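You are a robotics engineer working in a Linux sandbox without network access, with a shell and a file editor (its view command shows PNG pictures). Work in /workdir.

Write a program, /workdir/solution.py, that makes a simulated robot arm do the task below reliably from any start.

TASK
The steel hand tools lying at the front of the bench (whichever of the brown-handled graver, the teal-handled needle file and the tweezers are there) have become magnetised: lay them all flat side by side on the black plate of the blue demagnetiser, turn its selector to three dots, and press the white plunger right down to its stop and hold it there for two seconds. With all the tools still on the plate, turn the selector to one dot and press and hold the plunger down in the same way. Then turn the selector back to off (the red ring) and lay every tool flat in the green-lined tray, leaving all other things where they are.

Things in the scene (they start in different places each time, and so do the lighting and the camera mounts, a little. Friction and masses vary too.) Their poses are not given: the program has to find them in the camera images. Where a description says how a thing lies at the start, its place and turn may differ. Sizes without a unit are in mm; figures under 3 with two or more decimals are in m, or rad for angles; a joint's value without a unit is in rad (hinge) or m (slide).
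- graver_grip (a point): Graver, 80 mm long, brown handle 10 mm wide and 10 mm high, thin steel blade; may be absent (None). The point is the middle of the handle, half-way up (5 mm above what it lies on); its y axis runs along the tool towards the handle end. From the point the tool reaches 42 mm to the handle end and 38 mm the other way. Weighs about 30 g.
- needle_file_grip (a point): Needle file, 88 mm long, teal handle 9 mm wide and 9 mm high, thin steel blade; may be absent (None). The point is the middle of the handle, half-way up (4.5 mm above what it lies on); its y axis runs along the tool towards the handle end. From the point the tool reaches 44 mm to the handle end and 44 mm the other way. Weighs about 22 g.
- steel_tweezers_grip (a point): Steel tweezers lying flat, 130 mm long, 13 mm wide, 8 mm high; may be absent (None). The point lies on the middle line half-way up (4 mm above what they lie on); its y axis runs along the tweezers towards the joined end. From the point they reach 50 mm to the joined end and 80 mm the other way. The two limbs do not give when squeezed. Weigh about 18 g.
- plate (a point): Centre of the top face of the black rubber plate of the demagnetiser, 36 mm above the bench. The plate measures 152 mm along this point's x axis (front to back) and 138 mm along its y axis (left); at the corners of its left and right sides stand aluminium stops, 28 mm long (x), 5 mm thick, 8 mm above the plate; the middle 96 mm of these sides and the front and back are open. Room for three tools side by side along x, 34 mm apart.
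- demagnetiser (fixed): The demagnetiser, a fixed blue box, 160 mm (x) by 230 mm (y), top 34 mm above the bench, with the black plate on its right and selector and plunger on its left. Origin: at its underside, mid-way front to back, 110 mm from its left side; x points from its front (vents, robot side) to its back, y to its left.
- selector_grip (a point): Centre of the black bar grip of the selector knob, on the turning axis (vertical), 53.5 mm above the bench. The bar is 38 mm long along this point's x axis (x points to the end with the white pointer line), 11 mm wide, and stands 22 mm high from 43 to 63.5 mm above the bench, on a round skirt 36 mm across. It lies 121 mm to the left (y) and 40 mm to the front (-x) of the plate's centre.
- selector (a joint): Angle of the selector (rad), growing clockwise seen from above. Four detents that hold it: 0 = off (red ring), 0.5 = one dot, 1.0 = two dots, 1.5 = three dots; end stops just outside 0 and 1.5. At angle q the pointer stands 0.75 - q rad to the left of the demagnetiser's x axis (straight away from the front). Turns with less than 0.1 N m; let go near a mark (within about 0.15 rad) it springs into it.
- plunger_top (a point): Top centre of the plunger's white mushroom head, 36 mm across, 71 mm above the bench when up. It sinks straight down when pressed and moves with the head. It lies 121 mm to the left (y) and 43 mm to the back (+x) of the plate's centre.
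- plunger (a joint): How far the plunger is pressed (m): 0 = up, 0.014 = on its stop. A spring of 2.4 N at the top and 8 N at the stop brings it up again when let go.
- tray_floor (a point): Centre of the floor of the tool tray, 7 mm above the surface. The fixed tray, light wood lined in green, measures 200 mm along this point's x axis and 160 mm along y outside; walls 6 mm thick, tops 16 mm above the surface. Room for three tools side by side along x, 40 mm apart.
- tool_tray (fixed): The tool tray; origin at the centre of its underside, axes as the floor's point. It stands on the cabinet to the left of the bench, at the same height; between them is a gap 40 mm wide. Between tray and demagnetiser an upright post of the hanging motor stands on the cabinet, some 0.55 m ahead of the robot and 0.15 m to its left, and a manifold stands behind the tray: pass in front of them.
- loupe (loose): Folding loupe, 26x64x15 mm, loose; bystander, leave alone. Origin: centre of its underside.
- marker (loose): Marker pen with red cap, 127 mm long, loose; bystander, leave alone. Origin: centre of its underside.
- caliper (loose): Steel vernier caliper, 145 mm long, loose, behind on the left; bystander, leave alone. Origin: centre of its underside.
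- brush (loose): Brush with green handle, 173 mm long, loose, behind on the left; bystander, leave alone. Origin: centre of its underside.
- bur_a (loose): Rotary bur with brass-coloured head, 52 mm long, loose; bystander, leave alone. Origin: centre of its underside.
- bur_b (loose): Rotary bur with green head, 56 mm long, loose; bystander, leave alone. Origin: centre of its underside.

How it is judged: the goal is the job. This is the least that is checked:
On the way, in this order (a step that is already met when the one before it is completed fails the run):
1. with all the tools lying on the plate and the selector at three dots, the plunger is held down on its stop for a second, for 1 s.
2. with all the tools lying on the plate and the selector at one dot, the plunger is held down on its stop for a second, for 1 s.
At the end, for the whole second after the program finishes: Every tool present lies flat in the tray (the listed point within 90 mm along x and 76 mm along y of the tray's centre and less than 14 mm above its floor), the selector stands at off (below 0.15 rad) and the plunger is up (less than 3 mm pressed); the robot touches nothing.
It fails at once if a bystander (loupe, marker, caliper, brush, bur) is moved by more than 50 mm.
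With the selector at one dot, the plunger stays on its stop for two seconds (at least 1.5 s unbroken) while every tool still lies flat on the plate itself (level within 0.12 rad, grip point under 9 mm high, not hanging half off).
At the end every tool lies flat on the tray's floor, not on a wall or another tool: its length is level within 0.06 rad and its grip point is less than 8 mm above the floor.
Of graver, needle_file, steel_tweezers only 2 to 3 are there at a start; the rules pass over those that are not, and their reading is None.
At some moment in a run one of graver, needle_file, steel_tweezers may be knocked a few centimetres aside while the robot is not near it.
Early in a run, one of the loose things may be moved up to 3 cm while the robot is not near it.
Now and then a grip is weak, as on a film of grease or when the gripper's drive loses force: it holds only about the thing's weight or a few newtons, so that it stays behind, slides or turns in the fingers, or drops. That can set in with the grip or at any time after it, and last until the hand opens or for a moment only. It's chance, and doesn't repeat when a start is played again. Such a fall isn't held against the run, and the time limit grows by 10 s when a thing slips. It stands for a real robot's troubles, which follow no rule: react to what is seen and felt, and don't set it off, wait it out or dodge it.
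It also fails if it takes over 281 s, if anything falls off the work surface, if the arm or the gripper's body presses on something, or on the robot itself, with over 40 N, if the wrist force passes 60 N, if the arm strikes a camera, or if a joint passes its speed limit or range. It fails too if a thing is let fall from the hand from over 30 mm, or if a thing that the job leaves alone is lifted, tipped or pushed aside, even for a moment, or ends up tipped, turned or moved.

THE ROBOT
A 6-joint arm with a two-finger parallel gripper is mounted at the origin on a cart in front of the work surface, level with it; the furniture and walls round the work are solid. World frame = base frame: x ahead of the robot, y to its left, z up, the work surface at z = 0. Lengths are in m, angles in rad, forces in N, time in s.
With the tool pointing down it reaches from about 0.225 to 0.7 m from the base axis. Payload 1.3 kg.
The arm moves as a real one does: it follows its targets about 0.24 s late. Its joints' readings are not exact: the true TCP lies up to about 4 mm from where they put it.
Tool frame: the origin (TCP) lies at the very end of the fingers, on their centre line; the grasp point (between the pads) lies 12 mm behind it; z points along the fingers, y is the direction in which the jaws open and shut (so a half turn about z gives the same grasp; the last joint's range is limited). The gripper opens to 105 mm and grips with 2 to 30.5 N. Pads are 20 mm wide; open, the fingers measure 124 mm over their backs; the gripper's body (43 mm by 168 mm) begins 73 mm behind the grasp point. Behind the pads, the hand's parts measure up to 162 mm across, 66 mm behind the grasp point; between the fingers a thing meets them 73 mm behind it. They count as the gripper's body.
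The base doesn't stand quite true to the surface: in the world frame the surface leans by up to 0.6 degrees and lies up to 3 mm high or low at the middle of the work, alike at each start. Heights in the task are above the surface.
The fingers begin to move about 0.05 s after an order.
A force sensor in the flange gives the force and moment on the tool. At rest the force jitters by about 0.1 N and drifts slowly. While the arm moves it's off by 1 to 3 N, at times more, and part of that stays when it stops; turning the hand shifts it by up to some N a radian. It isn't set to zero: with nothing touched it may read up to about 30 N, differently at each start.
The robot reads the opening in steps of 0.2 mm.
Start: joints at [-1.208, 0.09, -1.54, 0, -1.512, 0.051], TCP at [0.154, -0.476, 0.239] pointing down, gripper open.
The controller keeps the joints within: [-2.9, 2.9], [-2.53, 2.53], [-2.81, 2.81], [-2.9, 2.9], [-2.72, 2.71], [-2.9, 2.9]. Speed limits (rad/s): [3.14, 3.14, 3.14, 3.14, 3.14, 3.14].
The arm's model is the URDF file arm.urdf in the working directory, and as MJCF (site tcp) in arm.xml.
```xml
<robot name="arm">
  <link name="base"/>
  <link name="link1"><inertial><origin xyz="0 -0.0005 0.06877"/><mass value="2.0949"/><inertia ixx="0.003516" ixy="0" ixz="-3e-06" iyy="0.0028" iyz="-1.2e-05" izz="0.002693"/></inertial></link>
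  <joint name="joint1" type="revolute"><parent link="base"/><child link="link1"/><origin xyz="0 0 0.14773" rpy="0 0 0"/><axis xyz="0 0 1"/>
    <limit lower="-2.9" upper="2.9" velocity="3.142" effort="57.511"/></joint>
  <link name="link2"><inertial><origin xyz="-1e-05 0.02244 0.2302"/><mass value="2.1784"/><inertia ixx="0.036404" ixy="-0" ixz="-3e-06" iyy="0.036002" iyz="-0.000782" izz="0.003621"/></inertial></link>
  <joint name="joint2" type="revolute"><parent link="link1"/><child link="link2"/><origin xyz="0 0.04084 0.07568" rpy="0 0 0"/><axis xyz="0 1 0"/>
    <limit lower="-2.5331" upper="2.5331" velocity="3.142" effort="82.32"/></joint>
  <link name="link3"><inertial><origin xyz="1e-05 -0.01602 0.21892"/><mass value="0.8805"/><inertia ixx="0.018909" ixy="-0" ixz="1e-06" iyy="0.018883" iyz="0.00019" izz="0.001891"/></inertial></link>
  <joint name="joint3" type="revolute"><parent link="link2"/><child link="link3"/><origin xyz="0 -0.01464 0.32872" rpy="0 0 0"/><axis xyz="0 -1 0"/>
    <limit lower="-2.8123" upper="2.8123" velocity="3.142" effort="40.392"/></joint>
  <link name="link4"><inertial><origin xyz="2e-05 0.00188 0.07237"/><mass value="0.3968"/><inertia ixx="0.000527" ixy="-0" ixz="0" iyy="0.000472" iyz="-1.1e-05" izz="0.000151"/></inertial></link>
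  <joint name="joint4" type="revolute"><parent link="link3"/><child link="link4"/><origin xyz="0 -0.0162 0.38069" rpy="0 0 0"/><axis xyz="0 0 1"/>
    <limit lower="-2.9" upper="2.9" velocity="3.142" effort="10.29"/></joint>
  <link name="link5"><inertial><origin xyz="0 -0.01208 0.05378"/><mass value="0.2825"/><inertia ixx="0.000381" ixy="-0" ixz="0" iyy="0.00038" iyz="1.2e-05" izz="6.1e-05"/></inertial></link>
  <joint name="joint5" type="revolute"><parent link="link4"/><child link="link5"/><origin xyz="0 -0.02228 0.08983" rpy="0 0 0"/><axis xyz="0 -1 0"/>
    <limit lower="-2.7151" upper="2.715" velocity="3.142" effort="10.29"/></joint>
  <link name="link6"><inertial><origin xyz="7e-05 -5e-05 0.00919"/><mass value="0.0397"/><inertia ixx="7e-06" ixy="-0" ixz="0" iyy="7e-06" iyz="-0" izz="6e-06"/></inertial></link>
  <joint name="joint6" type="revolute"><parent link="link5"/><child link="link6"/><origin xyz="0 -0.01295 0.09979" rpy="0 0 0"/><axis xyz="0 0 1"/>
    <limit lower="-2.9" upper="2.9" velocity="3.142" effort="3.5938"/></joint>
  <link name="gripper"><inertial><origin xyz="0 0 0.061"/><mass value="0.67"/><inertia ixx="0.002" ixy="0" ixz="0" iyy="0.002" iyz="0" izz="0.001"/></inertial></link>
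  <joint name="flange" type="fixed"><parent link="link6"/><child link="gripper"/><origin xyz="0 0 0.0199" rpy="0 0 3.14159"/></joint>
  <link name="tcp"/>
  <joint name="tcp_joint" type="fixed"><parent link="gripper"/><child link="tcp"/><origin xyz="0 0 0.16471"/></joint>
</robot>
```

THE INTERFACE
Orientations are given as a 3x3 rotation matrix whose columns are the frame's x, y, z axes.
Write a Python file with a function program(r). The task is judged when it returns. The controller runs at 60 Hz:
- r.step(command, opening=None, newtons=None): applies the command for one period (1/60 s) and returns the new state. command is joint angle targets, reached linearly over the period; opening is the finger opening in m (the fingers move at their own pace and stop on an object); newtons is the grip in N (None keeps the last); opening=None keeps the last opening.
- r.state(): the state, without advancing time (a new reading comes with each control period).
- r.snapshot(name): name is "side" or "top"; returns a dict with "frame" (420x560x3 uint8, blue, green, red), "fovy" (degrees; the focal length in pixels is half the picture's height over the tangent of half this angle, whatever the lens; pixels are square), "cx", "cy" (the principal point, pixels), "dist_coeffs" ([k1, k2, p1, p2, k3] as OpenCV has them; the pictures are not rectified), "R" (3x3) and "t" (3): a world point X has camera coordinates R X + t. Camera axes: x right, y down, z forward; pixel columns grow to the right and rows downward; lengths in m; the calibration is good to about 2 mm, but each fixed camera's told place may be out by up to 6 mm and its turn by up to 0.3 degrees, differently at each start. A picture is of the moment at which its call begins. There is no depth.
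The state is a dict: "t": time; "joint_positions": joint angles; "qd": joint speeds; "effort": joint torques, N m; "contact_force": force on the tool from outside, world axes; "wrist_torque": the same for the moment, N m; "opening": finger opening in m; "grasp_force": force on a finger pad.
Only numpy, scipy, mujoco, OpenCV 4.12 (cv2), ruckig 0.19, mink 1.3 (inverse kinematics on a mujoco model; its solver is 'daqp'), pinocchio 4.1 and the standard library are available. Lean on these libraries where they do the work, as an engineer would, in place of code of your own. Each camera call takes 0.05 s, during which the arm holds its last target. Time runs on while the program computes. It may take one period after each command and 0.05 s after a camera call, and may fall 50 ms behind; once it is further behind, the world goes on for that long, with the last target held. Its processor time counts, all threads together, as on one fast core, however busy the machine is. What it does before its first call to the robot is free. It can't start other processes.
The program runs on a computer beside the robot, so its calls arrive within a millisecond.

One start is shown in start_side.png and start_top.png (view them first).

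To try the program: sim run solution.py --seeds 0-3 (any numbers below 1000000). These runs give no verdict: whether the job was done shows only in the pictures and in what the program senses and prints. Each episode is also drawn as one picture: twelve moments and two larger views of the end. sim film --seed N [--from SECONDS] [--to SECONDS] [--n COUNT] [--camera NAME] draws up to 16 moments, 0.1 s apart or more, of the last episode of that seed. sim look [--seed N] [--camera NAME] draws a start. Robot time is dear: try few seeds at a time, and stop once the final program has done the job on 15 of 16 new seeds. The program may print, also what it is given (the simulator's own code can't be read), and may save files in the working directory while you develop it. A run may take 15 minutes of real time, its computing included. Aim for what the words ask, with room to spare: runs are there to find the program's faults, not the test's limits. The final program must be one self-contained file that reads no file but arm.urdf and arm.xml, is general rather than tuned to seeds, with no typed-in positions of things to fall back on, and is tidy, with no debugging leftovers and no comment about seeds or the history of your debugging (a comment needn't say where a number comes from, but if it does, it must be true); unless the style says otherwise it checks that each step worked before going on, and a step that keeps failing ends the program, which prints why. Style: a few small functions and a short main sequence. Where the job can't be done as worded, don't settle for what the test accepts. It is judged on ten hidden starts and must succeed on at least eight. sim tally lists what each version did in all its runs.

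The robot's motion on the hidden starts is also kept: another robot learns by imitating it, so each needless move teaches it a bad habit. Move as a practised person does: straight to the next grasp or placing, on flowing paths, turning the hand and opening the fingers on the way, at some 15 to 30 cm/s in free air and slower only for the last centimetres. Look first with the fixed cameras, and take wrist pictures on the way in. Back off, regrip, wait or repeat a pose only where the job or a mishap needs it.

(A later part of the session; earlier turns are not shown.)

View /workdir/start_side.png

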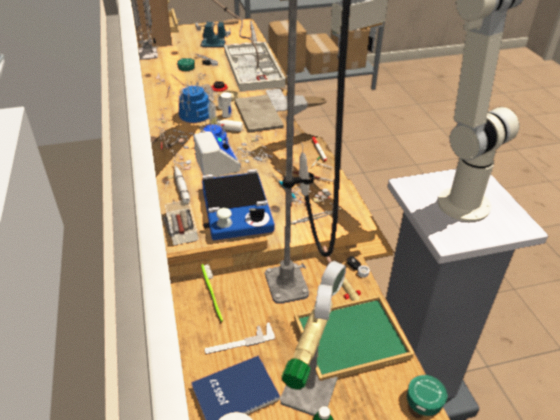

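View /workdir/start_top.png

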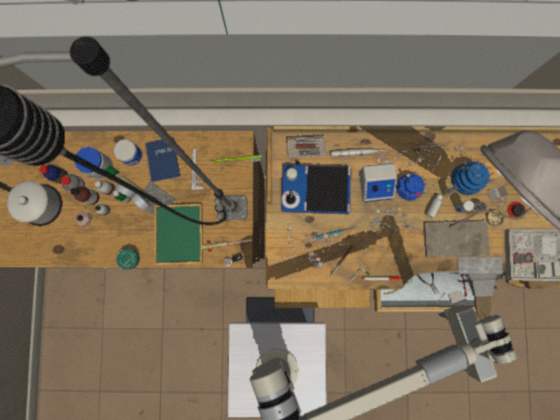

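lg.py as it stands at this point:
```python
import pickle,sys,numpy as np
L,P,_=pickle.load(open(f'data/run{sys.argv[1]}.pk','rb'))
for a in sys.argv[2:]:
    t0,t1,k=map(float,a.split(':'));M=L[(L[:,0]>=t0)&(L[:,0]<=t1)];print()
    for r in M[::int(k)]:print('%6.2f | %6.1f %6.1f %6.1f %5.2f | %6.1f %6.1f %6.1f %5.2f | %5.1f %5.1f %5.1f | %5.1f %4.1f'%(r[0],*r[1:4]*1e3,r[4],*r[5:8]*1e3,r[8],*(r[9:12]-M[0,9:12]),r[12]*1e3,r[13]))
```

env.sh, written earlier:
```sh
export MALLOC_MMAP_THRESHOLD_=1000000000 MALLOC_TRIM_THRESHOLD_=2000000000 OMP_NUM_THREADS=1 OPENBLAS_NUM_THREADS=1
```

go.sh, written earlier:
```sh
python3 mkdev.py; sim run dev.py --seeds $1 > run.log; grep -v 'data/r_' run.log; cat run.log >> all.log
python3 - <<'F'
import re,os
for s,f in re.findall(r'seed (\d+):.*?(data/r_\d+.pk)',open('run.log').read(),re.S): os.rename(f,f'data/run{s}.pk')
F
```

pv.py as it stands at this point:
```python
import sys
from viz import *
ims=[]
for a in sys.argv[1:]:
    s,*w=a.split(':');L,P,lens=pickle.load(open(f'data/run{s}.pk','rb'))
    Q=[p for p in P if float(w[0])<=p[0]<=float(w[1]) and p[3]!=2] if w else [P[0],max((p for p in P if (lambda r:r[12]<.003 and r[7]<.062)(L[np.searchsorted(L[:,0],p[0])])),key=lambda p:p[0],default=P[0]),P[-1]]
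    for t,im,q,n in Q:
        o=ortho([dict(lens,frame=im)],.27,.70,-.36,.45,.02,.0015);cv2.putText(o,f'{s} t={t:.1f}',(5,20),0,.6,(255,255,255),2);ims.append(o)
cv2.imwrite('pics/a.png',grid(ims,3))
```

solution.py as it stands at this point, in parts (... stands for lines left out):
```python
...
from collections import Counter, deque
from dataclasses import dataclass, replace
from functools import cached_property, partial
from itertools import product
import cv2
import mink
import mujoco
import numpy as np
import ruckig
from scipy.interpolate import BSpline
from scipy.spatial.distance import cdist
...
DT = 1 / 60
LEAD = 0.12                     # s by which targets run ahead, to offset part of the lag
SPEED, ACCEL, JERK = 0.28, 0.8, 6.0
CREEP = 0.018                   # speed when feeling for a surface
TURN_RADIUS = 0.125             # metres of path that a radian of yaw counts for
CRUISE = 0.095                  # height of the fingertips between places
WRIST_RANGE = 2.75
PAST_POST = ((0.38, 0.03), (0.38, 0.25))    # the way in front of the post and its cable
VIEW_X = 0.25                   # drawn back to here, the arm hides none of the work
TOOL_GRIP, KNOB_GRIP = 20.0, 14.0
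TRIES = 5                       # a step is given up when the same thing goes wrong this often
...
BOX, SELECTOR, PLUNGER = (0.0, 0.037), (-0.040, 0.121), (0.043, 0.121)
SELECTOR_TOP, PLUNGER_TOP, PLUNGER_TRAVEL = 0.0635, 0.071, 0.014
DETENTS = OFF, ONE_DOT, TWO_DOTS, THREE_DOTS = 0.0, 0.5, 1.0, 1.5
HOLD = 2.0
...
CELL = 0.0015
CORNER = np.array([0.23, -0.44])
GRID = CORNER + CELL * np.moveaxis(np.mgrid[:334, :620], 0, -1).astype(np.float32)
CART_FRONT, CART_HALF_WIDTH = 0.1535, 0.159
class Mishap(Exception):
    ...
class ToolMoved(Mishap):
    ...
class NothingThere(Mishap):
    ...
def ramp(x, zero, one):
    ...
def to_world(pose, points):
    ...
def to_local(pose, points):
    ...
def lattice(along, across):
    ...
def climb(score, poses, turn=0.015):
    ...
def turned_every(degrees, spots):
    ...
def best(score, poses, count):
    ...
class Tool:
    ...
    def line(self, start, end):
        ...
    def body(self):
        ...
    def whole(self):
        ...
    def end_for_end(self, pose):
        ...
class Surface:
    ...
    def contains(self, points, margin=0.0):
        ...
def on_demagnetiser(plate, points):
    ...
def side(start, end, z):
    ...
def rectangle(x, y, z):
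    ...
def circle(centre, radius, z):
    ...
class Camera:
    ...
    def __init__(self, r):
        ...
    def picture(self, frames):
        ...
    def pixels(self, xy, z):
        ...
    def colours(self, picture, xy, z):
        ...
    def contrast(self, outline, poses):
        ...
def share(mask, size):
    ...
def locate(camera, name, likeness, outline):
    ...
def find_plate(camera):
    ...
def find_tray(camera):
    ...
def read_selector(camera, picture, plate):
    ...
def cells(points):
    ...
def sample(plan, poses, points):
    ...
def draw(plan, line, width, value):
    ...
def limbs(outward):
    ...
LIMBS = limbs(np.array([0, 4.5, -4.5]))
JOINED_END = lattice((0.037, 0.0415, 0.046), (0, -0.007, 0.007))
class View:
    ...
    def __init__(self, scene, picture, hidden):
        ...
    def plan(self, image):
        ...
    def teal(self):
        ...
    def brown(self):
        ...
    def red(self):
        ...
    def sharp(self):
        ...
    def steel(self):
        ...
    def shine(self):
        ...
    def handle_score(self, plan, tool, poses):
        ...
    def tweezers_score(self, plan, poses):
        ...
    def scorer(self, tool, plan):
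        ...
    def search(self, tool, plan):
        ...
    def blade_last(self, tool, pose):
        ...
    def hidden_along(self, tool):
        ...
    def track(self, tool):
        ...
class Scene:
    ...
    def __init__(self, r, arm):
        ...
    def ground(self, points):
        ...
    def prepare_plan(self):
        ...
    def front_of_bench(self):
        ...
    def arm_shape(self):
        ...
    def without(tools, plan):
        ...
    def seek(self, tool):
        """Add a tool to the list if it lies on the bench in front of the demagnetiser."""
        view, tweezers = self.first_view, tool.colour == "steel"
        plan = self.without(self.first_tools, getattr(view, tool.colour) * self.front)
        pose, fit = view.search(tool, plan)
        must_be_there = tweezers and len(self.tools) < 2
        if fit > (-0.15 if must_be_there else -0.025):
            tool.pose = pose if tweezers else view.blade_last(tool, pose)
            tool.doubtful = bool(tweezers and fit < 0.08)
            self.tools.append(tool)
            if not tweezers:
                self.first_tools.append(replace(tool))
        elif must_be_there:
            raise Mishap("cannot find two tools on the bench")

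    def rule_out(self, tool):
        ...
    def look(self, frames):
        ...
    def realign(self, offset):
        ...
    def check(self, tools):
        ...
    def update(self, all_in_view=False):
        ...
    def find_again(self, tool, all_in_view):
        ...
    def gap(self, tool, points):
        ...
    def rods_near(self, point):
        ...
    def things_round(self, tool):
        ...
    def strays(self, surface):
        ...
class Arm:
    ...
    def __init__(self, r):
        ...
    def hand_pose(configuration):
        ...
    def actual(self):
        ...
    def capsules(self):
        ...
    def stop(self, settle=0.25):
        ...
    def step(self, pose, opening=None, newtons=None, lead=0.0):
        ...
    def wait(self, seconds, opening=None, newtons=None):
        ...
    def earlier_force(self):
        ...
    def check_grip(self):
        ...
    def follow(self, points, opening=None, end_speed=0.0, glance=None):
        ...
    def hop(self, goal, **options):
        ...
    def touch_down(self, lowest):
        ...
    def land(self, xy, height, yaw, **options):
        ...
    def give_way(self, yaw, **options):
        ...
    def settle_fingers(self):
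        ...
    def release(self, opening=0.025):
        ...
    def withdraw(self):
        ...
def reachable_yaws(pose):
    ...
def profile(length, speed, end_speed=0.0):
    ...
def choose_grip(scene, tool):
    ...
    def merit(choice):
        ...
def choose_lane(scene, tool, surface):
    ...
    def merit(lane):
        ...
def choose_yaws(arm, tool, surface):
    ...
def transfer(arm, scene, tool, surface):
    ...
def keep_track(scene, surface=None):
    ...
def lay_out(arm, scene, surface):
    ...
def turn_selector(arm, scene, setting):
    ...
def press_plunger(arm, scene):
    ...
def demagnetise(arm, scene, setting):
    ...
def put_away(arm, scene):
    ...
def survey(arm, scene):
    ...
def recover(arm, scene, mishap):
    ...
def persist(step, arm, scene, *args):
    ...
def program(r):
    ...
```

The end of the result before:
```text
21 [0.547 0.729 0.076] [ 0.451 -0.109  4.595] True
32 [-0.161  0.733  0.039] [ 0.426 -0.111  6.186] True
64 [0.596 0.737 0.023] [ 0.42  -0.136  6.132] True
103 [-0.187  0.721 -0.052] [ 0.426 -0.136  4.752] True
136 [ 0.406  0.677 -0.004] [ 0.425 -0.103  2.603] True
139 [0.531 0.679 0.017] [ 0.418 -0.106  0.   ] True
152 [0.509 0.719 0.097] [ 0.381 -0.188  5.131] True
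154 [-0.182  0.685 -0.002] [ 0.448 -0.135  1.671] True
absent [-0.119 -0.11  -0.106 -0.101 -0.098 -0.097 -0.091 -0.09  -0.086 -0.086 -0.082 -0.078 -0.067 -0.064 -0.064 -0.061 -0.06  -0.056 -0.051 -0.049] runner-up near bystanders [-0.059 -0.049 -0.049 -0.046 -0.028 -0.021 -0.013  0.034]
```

```bash
cd /workdir; . ./env.sh; sed -i 's/tweezers and fit < 0.08/tweezers and fit < 0.05/' solution.py; sh go.sh 103,154,146,94; python3 pv.py 103 154 146 94; cp pics/a.png pics/b.png
python3 - <<'E'
import pickle,numpy as np
for s in(103,154,146,94):
    L=pickle.load(open(f'data/run{s}.pk','rb'))[0];c,q=L[:,17:23],L[:,23:29];v=np.gradient(q,L[:,0],axis=0);print([round(float(np.median(((c-q)/v)[abs(v[:,j])>.2,j])),3) for j in(0,1,2,4,5)])
E
cat >> mkdev.py <<'E'
import os
if os.environ.get('STRESS'):open('dev.py','a').write('''
_st2=Arm.step;ST={'n':0,'left':3}
def step2(self,pose,opening=None,newtons=None,lead=0.):
    if 'rng' not in ST:ST['rng']=np.random.default_rng(int(abs(self.state['contact_force'][0])*1e6))
    g=ST['rng']
    if self.holding:
        if ST['n']==0:ST['at']=g.integers(35,130) if g.random()<.55 and ST['left'] else -1;ST['drop']=g.random()<.7
        ST['n']+=1
        if ST['n']==ST['at'] and lead:
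            ST['left']-=1;print('  FORCED',ST['drop'],self.holding.name,self.actual())
            if ST['drop']:ST['o']=7
            else:newtons=2.
    else:ST['n']=0
    if ST.get('o'):ST['o']-=1;opening=.016 if ST['o'] else 0.
    _st2(self,pose,opening,newtons,lead)
Arm.step=step2
''')
E
STRESS=1 sh go.sh 110-113; python3 pv.py 110 111 112 113
```

View /workdir/pics/b.png

View /workdir/pics/a.png

```text
seed 103: ran (45.44 s, 0.51 s of it while the program computed)
  peaks (forces smoothed over 0.04 s; joint_speed as a share of its limit): {'wrist_N': 21.36, 'joint_speed': 0.61}
  printed:
      0.0 search tweezers [ 0.4264 -0.134   4.7673] -0.04 was None
    Found: needle file, tweezers
      6.8 laid needle file plate z=0.0402
      6.8 grip tweezers (0, 0.056)
      11.8 laid tweezers plate z=0.0394
      34.7 laid tweezers tray z=0.0054
      38.6 search tweezers [0.4056 0.3169 3.0881] 0.12 was [0.3913 0.3653 3.0716]
      42.4 laid needle file tray z=0.0112
    Done: the tools are demagnetised and lie in the tray; the selector is off.
seed 154: ran (45.92 s, 0.5 s of it while the program computed)
  peaks (forces smoothed over 0.04 s; joint_speed as a share of its limit): {'wrist_N': 21.46, 'joint_speed': 0.65}
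  printed:
      0.0 search tweezers [ 0.4476 -0.1333  1.6731] 0.00 was None
    Found: tweezers, needle file
      0.0 grip tweezers (0, 0.056)
      6.2 laid tweezers plate z=0.0394
      11.1 laid needle file plate z=0.0395
      34.1 laid needle file tray z=0.0059
      42.7 laid tweezers tray z=0.0056
    Done: the tools are demagnetised and lie in the tray; the selector is off.
seed 146: ran (44.97 s, 0.67 s of it while the program computed)
  peaks (forces smoothed over 0.04 s; joint_speed as a share of its limit): {'wrist_N': 20.62, 'joint_speed': 0.64}
  printed:
      0.0 search tweezers [ 0.4251 -0.1516  1.4648] -0.07 was None
    Found: needle file, graver
      0.0 grip needle file (0.01, 0.036)
      6.2 laid needle file plate z=0.0434
      11.3 laid graver plate z=0.0395
      14.2 realign [-0.0003 -0.0029]
      34.0 laid graver tray z=0.0056
      41.8 laid needle file tray z=0.0058
    Done: the tools are demagnetised and lie in the tray; the selector is off.
seed 94: ran (59.34 s, 0.51 s of it while the program computed)
  peaks (forces smoothed over 0.04 s; joint_speed as a share of its limit): {'wrist_N': 22.42, 'joint_speed': 0.65}
  printed:
      0.0 search tweezers [ 0.421  -0.0427  6.2246] 0.18 was None
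    Found: needle file, graver, tweezers
      5.8 laid needle file plate z=0.0399
      10.9 laid graver plate z=0.0395
      15.6 laid tweezers plate z=0.0393
      32.2 grip tweezers (0, 0.025)
      38.9 search graver [ 0.6257 -0.17    3.0628] 0.80 was [ 0.5719 -0.1581  3.0716]
      38.9 laid tweezers tray z=0.0055
      38.9 grip graver (0, 0.022)
      47.8 laid graver tray z=0.0056
      56.2 laid needle file tray z=0.0064
    Done: the tools are demagnetised and lie in the tray; the selector is off.
seed 94 drawn, picture: /workdir/pics/film_206_94.png
seed 103 drawn, picture: /workdir/pics/film_206_103.png
seed 146 drawn, picture: /workdir/pics/film_206_146.png
seed 154 drawn, picture: /workdir/pics/film_206_154.png
4 run
[0.113, 0.118, 0.115, 0.11, 0.109]
[0.113, 0.115, 0.115, 0.108, 0.109]
[0.112, 0.118, 0.115, 0.11, 0.109]
[0.114, 0.112, 0.116, 0.109, 0.109]
seed 110: ran (57.33 s, 0.35 s of it while the program computed)
  peaks (forces smoothed over 0.04 s; joint_speed as a share of its limit): {'wrist_N': 22.64, 'joint_speed': 0.64}
  printed:
      0.0 search tweezers [ 0.4185 -0.0764  0.7019] 0.14 was None
    Found: needle file, graver, tweezers
      FORCED False needle file [ 0.459  -0.2466  0.0969 -0.0653]
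      5.7 laid needle file plate z=0.0398
      FORCED False graver [ 0.5186 -0.1673  0.0968 -0.6125]
      10.4 laid graver plate z=0.0395
      16.1 laid tweezers plate z=0.0423
      FORCED False tweezers [ 0.3846  0.156   0.0987 -0.0523]
      38.5 laid tweezers tray z=0.0053
      46.4 laid graver tray z=0.0056
      54.3 laid needle file tray z=0.0057
    Done: the tools are demagnetised and lie in the tray; the selector is off.
seed 111: ran (71.77 s, 0.72 s of it while the program computed)
  peaks (forces smoothed over 0.04 s; joint_speed as a share of its limit): {'wrist_N': 21.3, 'joint_speed': 0.61}
  printed:
      0.0 search tweezers [ 0.3949 -0.2306  0.0948] 0.15 was None
    Found: tweezers, needle file
      6.8 laid tweezers plate z=0.0400
    9.8 s: the needle file slipped out of the fingers
      16.2 laid needle file plate z=0.0392
      25.8 realign [-0.001   0.0019]
      32.6 grip needle file (0, 0.025)
      38.5 laid needle file tray z=0.0056
      42.3 search needle file [0.3923 0.2728 0.0638] 0.81 was [0.4019 0.3449 3.2066]
      FORCED True tweezers [0.3901 0.1112 0.098  0.0625]
    44.6 s: the tweezers slipped out of the fingers
      45.9 search tweezers [ 0.6121 -0.084   6.1049] -0.09 was [ 0.5774 -0.1855  3.2056]
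      45.9 grip tweezers (-0.02, 0.032)
    49.6 s: did not get hold of the tweezers
      51.7 grip tweezers (0, 0.019)
    54.8 s: did not get hold of the tweezers
      57.1 grip tweezers (-0.02, 0.036)
    60.1 s: did not get hold of the tweezers
      62.2 grip tweezers (-0.02, 0.036)
    65.3 s: did not get hold of the tweezers
      67.4 grip tweezers (-0.02, 0.028)
    70.5 s: did not get hold of the tweezers
    Stopped: put_away keeps failing: did not get hold of the tweezers
seed 112: ran (62.57 s, 0.6 s of it while the program computed)
  peaks (forces smoothed over 0.04 s; joint_speed as a share of its limit): {'wrist_N': 22.49, 'joint_speed': 0.64}
  printed:
      0.0 search tweezers [ 0.4771 -0.1386  1.4286] 0.15 was None
    Found: needle file, tweezers, graver
      FORCED False needle file [ 0.4549 -0.2381  0.0939 -1.3285]
      6.0 laid needle file plate z=0.0400
      FORCED True tweezers [ 0.5243 -0.1488  0.096  -1.0447]
    10.0 s: the tweezers slipped out of the fingers
      12.0 search tweezers [ 0.5571 -0.1574  2.7114] 0.12 was [ 0.4767 -0.139   2.5811]
      12.0 grip tweezers (0.01, 0.036)
      16.5 laid tweezers plate z=0.0392
      FORCED False graver [ 0.5898 -0.122   0.0765  0.0327]
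      21.3 laid graver plate z=0.0393
      23.8 realign [-0.0023 -0.0013]
      43.4 laid graver tray z=0.0056
      51.2 laid tweezers tray z=0.0057
      55.1 search graver [0.4122 0.3263 0.1408] 0.58 was [0.4213 0.362  3.0728]
      55.1 search tweezers [0.4225 0.2915 3.1941] 0.12 was [0.4183 0.3303 3.0691]
      59.4 laid needle file tray z=0.0056
    Done: the tools are demagnetised and lie in the tray; the selector is off.
seed 113: ran (31.27 s, 1.18 s of it while the program computed)
  peaks (forces smoothed over 0.04 s; joint_speed as a share of its limit): {'wrist_N': 12.05, 'joint_speed': 0.64}
  printed:
      0.0 search tweezers [ 0.401  -0.2077  4.1939] 0.17 was None
    Found: graver, tweezers, needle file
      6.3 laid graver plate z=0.0403
      11.0 laid tweezers plate z=0.0395
      13.4 search tweezers [ 0.5977 -0.1778  3.0755] 0.07 was [ 0.5748 -0.176   3.1591]
      FORCED True needle file [ 0.5144 -0.0951  0.0971  0.0353]
    15.0 s: the needle file slipped out of the fingers
      17.0 search needle file [ 0.5505 -0.1513 -0.0037] 0.80 was [ 0.4305 -0.0345  3.1633]
      17.0 grip tweezers (-0.02, 0.025)
      FORCED True tweezers [ 0.597  -0.1807  0.0499  0.0189]
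      21.4 laid tweezers plate z=0.0437
      24.1 search tweezers [ 0.5037 -0.1701  6.1772] -0.14 was [ 0.5749 -0.182   3.1591]
    24.1 s: a tool has moved out of sight
      26.4 search tweezers [ 0.5037 -0.1704  6.1847] -0.15 was [ 0.5749 -0.182   3.1591]
    26.4 s: a tool is nowhere to be seen
      27.1 search tweezers [ 0.5029 -0.1691  6.141 ] -0.14 was [ 0.5749 -0.182   3.1591]
    27.1 s: a tool is nowhere to be seen
      27.9 search tweezers [ 0.503  -0.1724  6.2433] -0.15 was [ 0.5749 -0.182   3.1591]
    27.9 s: a tool is nowhere to be seen
      28.7 search tweezers [ 0.5037 -0.1701  6.1772] -0.14 was [ 0.5749 -0.182   3.1591]
    28.7 s: a tool is nowhere to be seen
      29.4 search tweezers [ 0.5032 -0.1686  6.1247] -0.14 was [ 0.5749 -0.182   3.1591]
    29.4 s: a tool is nowhere to be seen
    Stopped: demagnetise keeps failing: a tool is nowhere to be seen
seed 110 drawn, picture: /workdir/pics/film_210_110.png
seed 111 drawn, picture: /workdir/pics/film_210_111.png
seed 112 drawn, picture: /workdir/pics/film_210_112.png
seed 113 drawn, picture: /workdir/pics/film_210_113.png
4 run
```

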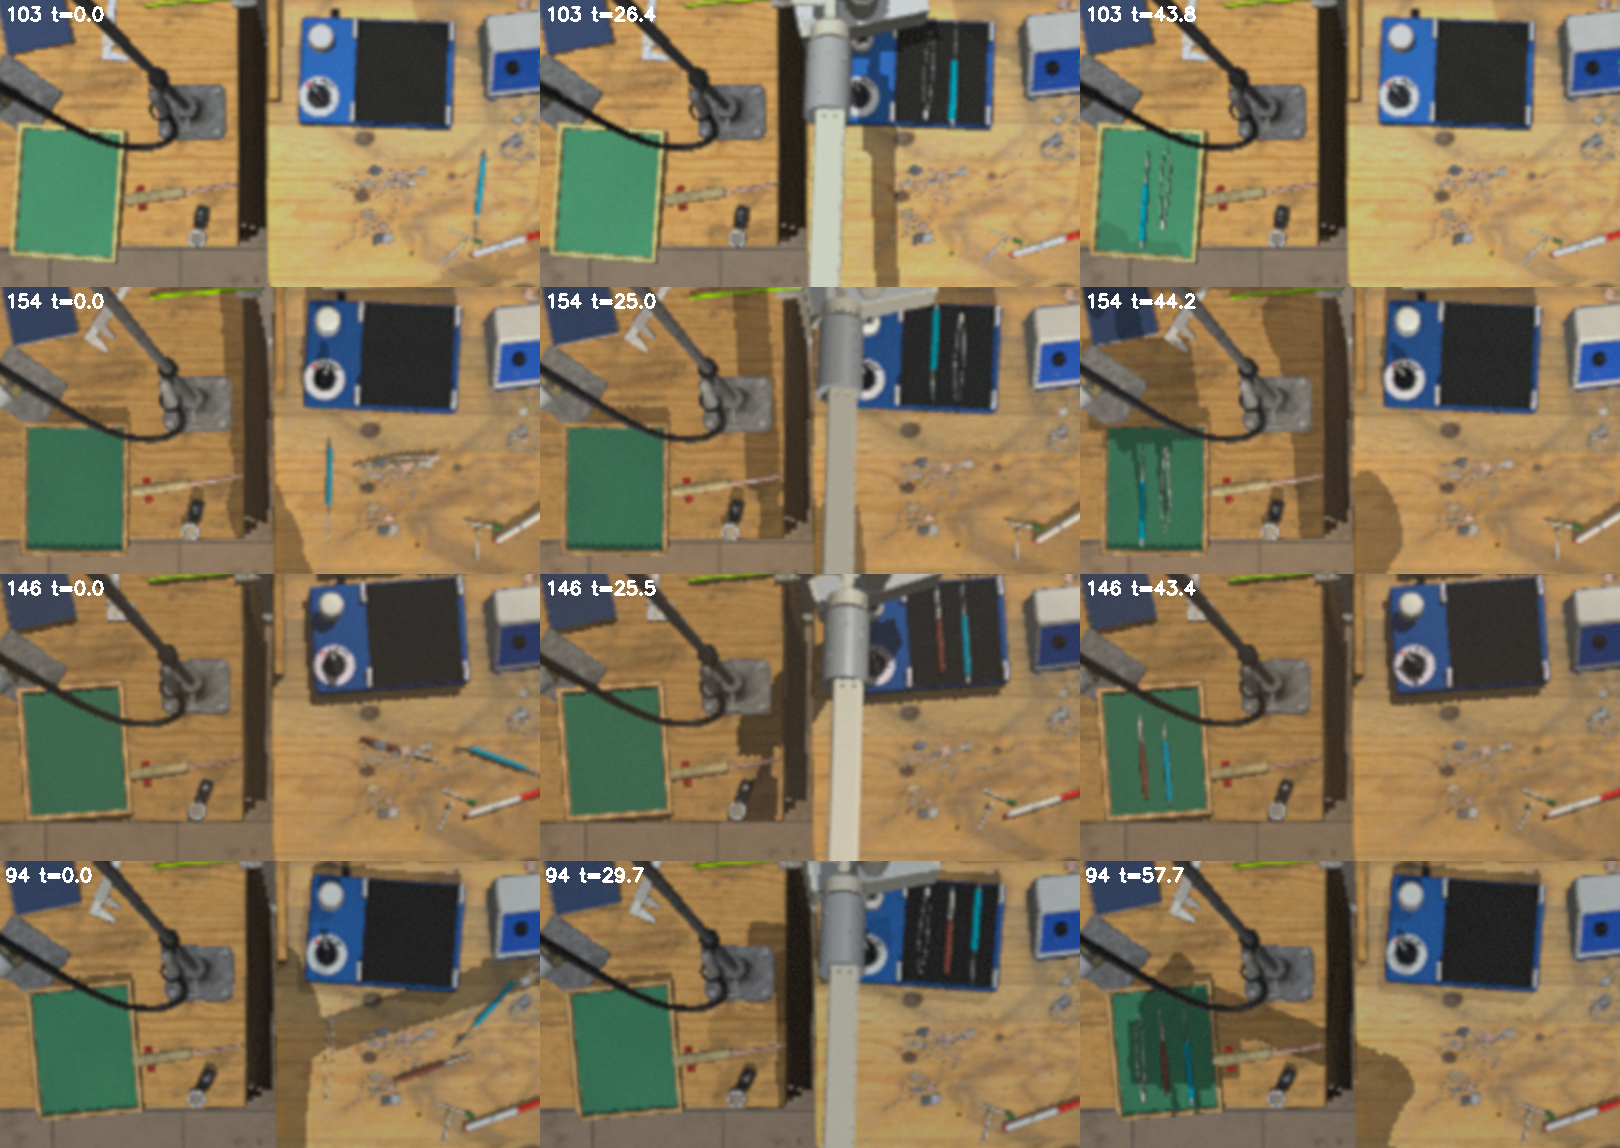

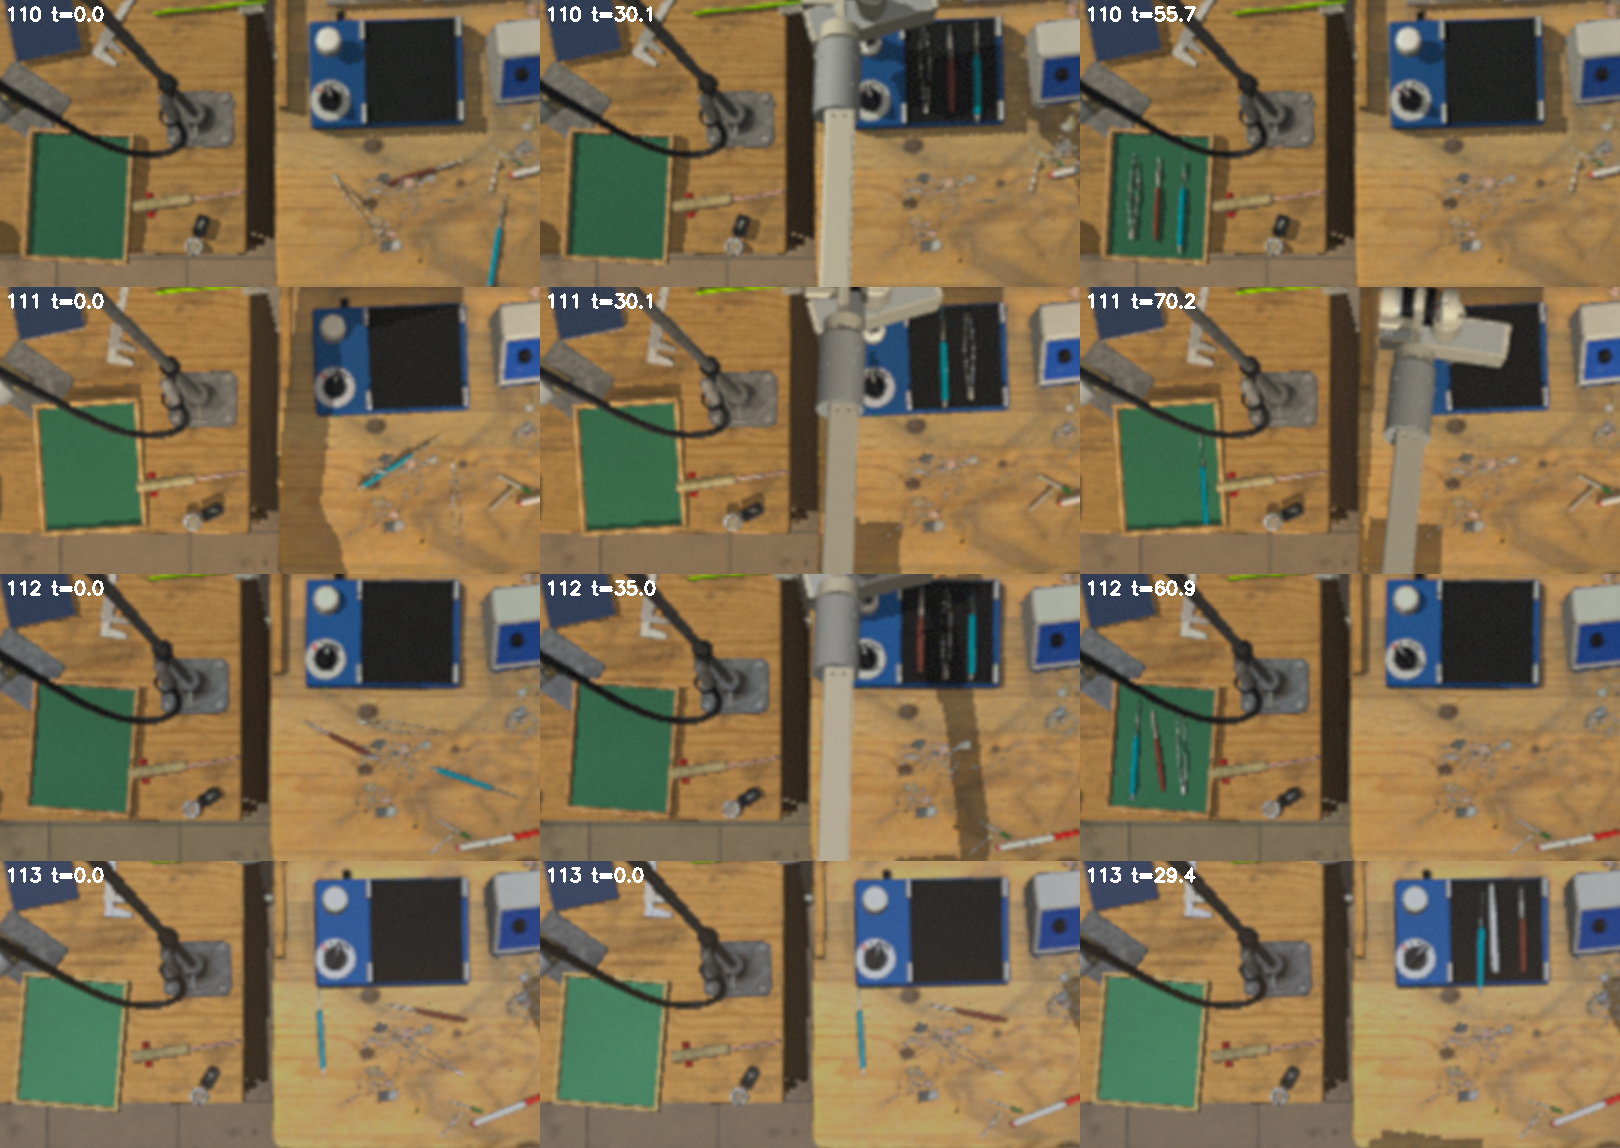

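```bash
cd /workdir; . ./env.sh; cat > grips.py <<'E'
import pickle,sys,numpy as np
from scipy.ndimage import label
for s in sys.argv[1:]:
    L=pickle.load(open(f'data/run{s}.pk','rb'))[0];l,n=label((L[:,12]>.006)&(L[:,12]<.0145));o=[]
    for i in range(1,n+1):
        M=L[l==i]
        if len(M)>22 and M[8:-8,13].min()<11:o.append('t%.0f-%.0f min %.1f weak%d%%'%(M[0,0],M[-1,0],M[8:-8,13].min(),100*(M[:,13]<11).mean()))
    print(s,o)
E
python3 grips.py 103 154 146 94 110 102 104 105 106 107; python3 pv.py 113:13:25 111:45:46; sim film --seed 111 --from 44.3 --to 45.5 --n 8 --camera side
```

View /workdir/pics/a.png

```text
103 ['t39-42 min 1.1 weak3%']
154 []
146 ['t4-6 min 5.0 weak8%']
94 []
110 ['t3-6 min 2.0 weak51%', 't8-10 min 2.0 weak52%', 't14-16 min 2.0 weak3%', 't35-39 min 1.8 weak51%']
102 []
104 []
105 []
106 []
107 []
picture: /workdir/pics/part_1_111.png
```

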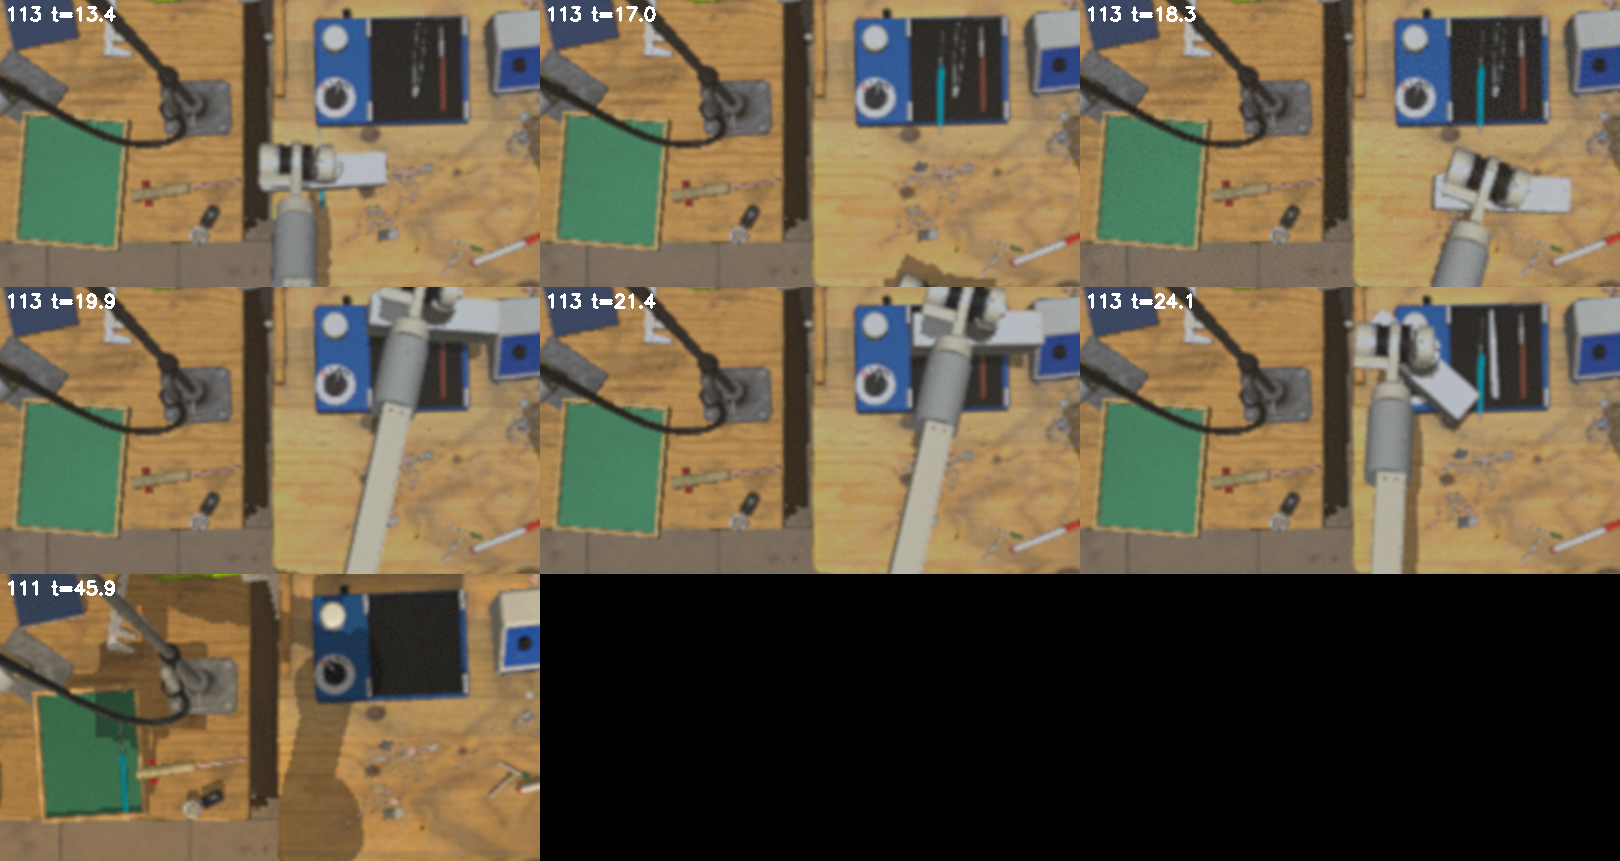

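View /workdir/pics/part_1_111.png

```bash
cd /workdir; python3 lg.py 103 38.2:39.3:2; python3 lg.py 146 3.3:4.4:3
```

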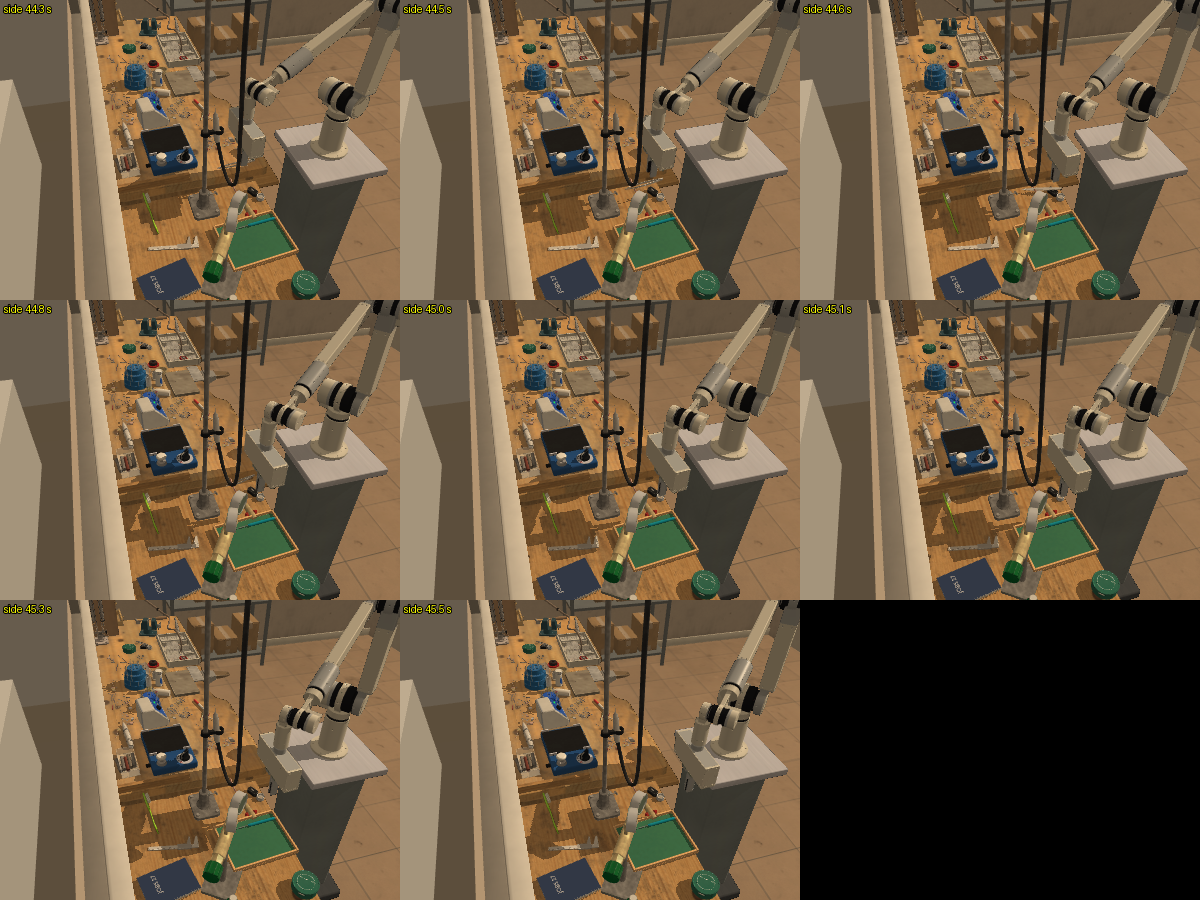

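```text

 38.20 |  564.0 -179.5   38.5 -0.00 |  565.3 -179.2   42.7 -0.00 |   0.0   0.0   0.0 |  36.0  0.0
 38.23 |  564.0 -179.5   37.9 -0.00 |  565.1 -179.2   41.7 -0.00 |   0.4   0.1  -0.3 |  36.0  0.0
 38.27 |  564.0 -179.5   37.3 -0.00 |  564.9 -179.3   40.8 -0.00 |   0.9   0.1  -0.0 |  36.0  0.0
 38.30 |  564.0 -179.5   36.7 -0.00 |  564.8 -179.3   39.9 -0.00 |   0.4  -0.1  -0.4 |  36.0  0.0
 38.33 |  564.0 -179.5   36.1 -0.00 |  564.6 -179.4   39.1 -0.00 |   0.8  -0.3  -0.0 |  36.0  0.0
 38.37 |  564.0 -179.5   35.5 -0.00 |  564.5 -179.4   38.3 -0.00 |   0.2   1.0   3.7 |  36.0  3.1
 38.40 |  564.0 -179.5   48.3 -0.00 |  564.6 -179.4   38.3 -0.00 |  -1.4   1.3   6.2 |  36.0  3.4
 38.43 |  564.0 -179.5   48.3 -0.00 |  564.6 -179.4   38.3 -0.00 |  -1.7   1.5   6.3 |  36.0  3.2
 38.47 |  564.0 -179.5   48.3 -0.00 |  564.6 -179.4   38.3 -0.00 |  -0.6   1.0   5.5 |  36.0  2.9
 38.50 |  564.0 -179.5   48.3 -0.00 |  564.5 -179.4   38.3 -0.00 |   2.1   0.2   4.0 |  36.0  1.9
 38.53 |  564.0 -179.5   39.3 -0.00 |  564.3 -179.3   38.4 -0.00 |   3.6  -0.7   1.6 |  36.0  1.1
 38.57 |  564.0 -179.5   39.3 -0.00 |  563.4 -179.1   38.5 -0.00 |   2.4  -0.3   0.9 |  36.0  0.6
 38.91 |  564.0 -179.5   39.3 -0.00 |  562.7 -179.5   38.4 -0.00 |  -0.4   0.1   1.4 |   8.9 20.1
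 38.94 |  564.0 -179.5   39.3 -0.00 |  562.9 -179.5   38.4 -0.00 |  -0.4   0.1   1.2 |   8.9 20.1
 38.98 |  564.0 -179.5   39.4 -0.00 |  563.0 -179.6   38.4 -0.00 |  -0.5  -0.0   1.2 |   8.9 20.0
 39.01 |  564.0 -179.5   39.6 -0.00 |  563.2 -179.6   38.4 -0.00 |   0.5  -0.0  -0.4 |   8.9 19.9
 39.04 |  564.0 -179.5   40.3 -0.00 |  563.4 -179.7   38.5 -0.00 |   0.9   0.2  -0.8 |   8.9 19.9
 39.08 |  564.0 -179.5   41.7 -0.00 |  563.4 -179.7   38.6 -0.00 |   0.8  -0.1  -0.8 |   8.9 19.9
 39.11 |  564.0 -179.5   43.9 -0.00 |  563.5 -179.7   38.9 -0.00 |   0.9   0.4  -0.9 |   8.9 19.9
 39.14 |  564.0 -179.4   47.0 -0.00 |  563.5 -179.7   39.5 -0.00 |   0.8  -0.2  -1.1 |   8.9 19.9
 39.17 |  563.9 -179.4   51.0 -0.00 |  562.9 -179.6   40.6 -0.00 |   1.0  -0.2  -1.3 |   8.9 19.9
 39.21 |  563.7 -179.2   55.9 -0.00 |  562.3 -179.4   42.3 -0.00 |   1.1  -0.0  -1.6 |   8.9 19.9
 39.24 |  563.3 -178.6   61.6 -0.00 |  561.9 -179.3   45.0 -0.00 |   1.6  -0.2  -2.5 |   8.9 19.9
 39.27 |  562.1 -177.3   68.0 -0.00 |  561.7 -179.2   48.8 -0.00 |   1.6   0.5  -1.2 |   8.9 19.9

  3.31 |  430.8 -291.1    1.6 -1.91 |  431.5 -291.7    4.8 -1.91 |   0.0   0.0   0.0 |  36.0  0.0
  3.36 |  430.8 -291.1    0.7 -1.91 |  431.3 -291.6    3.6 -1.91 |   0.4  -0.1   0.1 |  36.0  0.3
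  3.41 |  430.8 -291.1   13.5 -1.91 |  431.4 -291.6    3.5 -1.91 |  -4.0   2.0  10.3 |  36.0  5.1
  3.46 |  430.8 -291.1   13.5 -1.91 |  431.4 -291.6    3.5 -1.91 |  -3.5   2.1   9.8 |  36.0  4.9
  3.51 |  430.8 -291.1   13.5 -1.91 |  431.3 -291.5    3.5 -1.91 |   1.2  -1.3   4.3 |  36.0  2.1
  3.56 |  430.8 -291.1    4.5 -1.91 |  430.4 -291.0    3.7 -1.91 |  -0.1  -0.8   1.0 |  36.0  0.3
  3.81 |  430.8 -291.1    4.5 -1.91 |  429.8 -290.4    3.7 -1.91 |  -0.0  -0.3   0.1 |   8.9 19.9
  3.86 |  430.8 -291.1    4.5 -1.91 |  429.9 -290.5    3.7 -1.91 |  -0.0  -0.2   0.1 |   8.9 19.9
  3.91 |  430.8 -291.1    5.0 -1.91 |  430.1 -290.6    3.7 -1.91 |  -0.4  -0.0  -0.0 |   9.2  8.8
  3.96 |  430.8 -291.1    6.7 -1.91 |  430.1 -290.6    3.7 -1.91 |  -0.3  -0.2  -0.5 |   9.2  5.3
  4.01 |  430.9 -291.1   10.2 -1.91 |  430.3 -290.7    4.3 -1.91 |  -0.1  -0.0  -1.0 |   9.2  5.0
  4.06 |  430.9 -291.1   15.7 -1.91 |  430.0 -290.5    5.8 -1.91 |   0.6  -0.1  -1.2 |   9.2  5.0
  4.11 |  430.9 -291.0   23.2 -1.91 |  429.2 -290.0    8.7 -1.91 |  -0.2  -0.2  -1.2 |   8.9 20.0
  4.16 |  431.1 -290.9   32.8 -1.91 |  428.4 -289.5   13.4 -1.91 |  -0.0   0.6  -1.2 |   8.9 20.0
  4.21 |  431.7 -290.5   44.2 -1.90 |  428.4 -289.5   20.7 -1.91 |   0.0   0.6  -1.9 |   8.9 20.0
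  4.26 |  433.3 -289.4   56.7 -1.88 |  429.0 -289.5   30.2 -1.91 |  -0.6   1.3  -1.4 |   8.9 20.0
  4.31 |  437.0 -286.9   68.3 -1.83 |  430.1 -289.2   41.2 -1.90 |  -0.6  -0.3  -1.1 |   8.9 20.0
  4.36 |  442.6 -283.2   76.3 -1.76 |  432.4 -288.2   53.1 -1.87 |  -0.6  -0.7  -0.8 |   8.9 20.0
```

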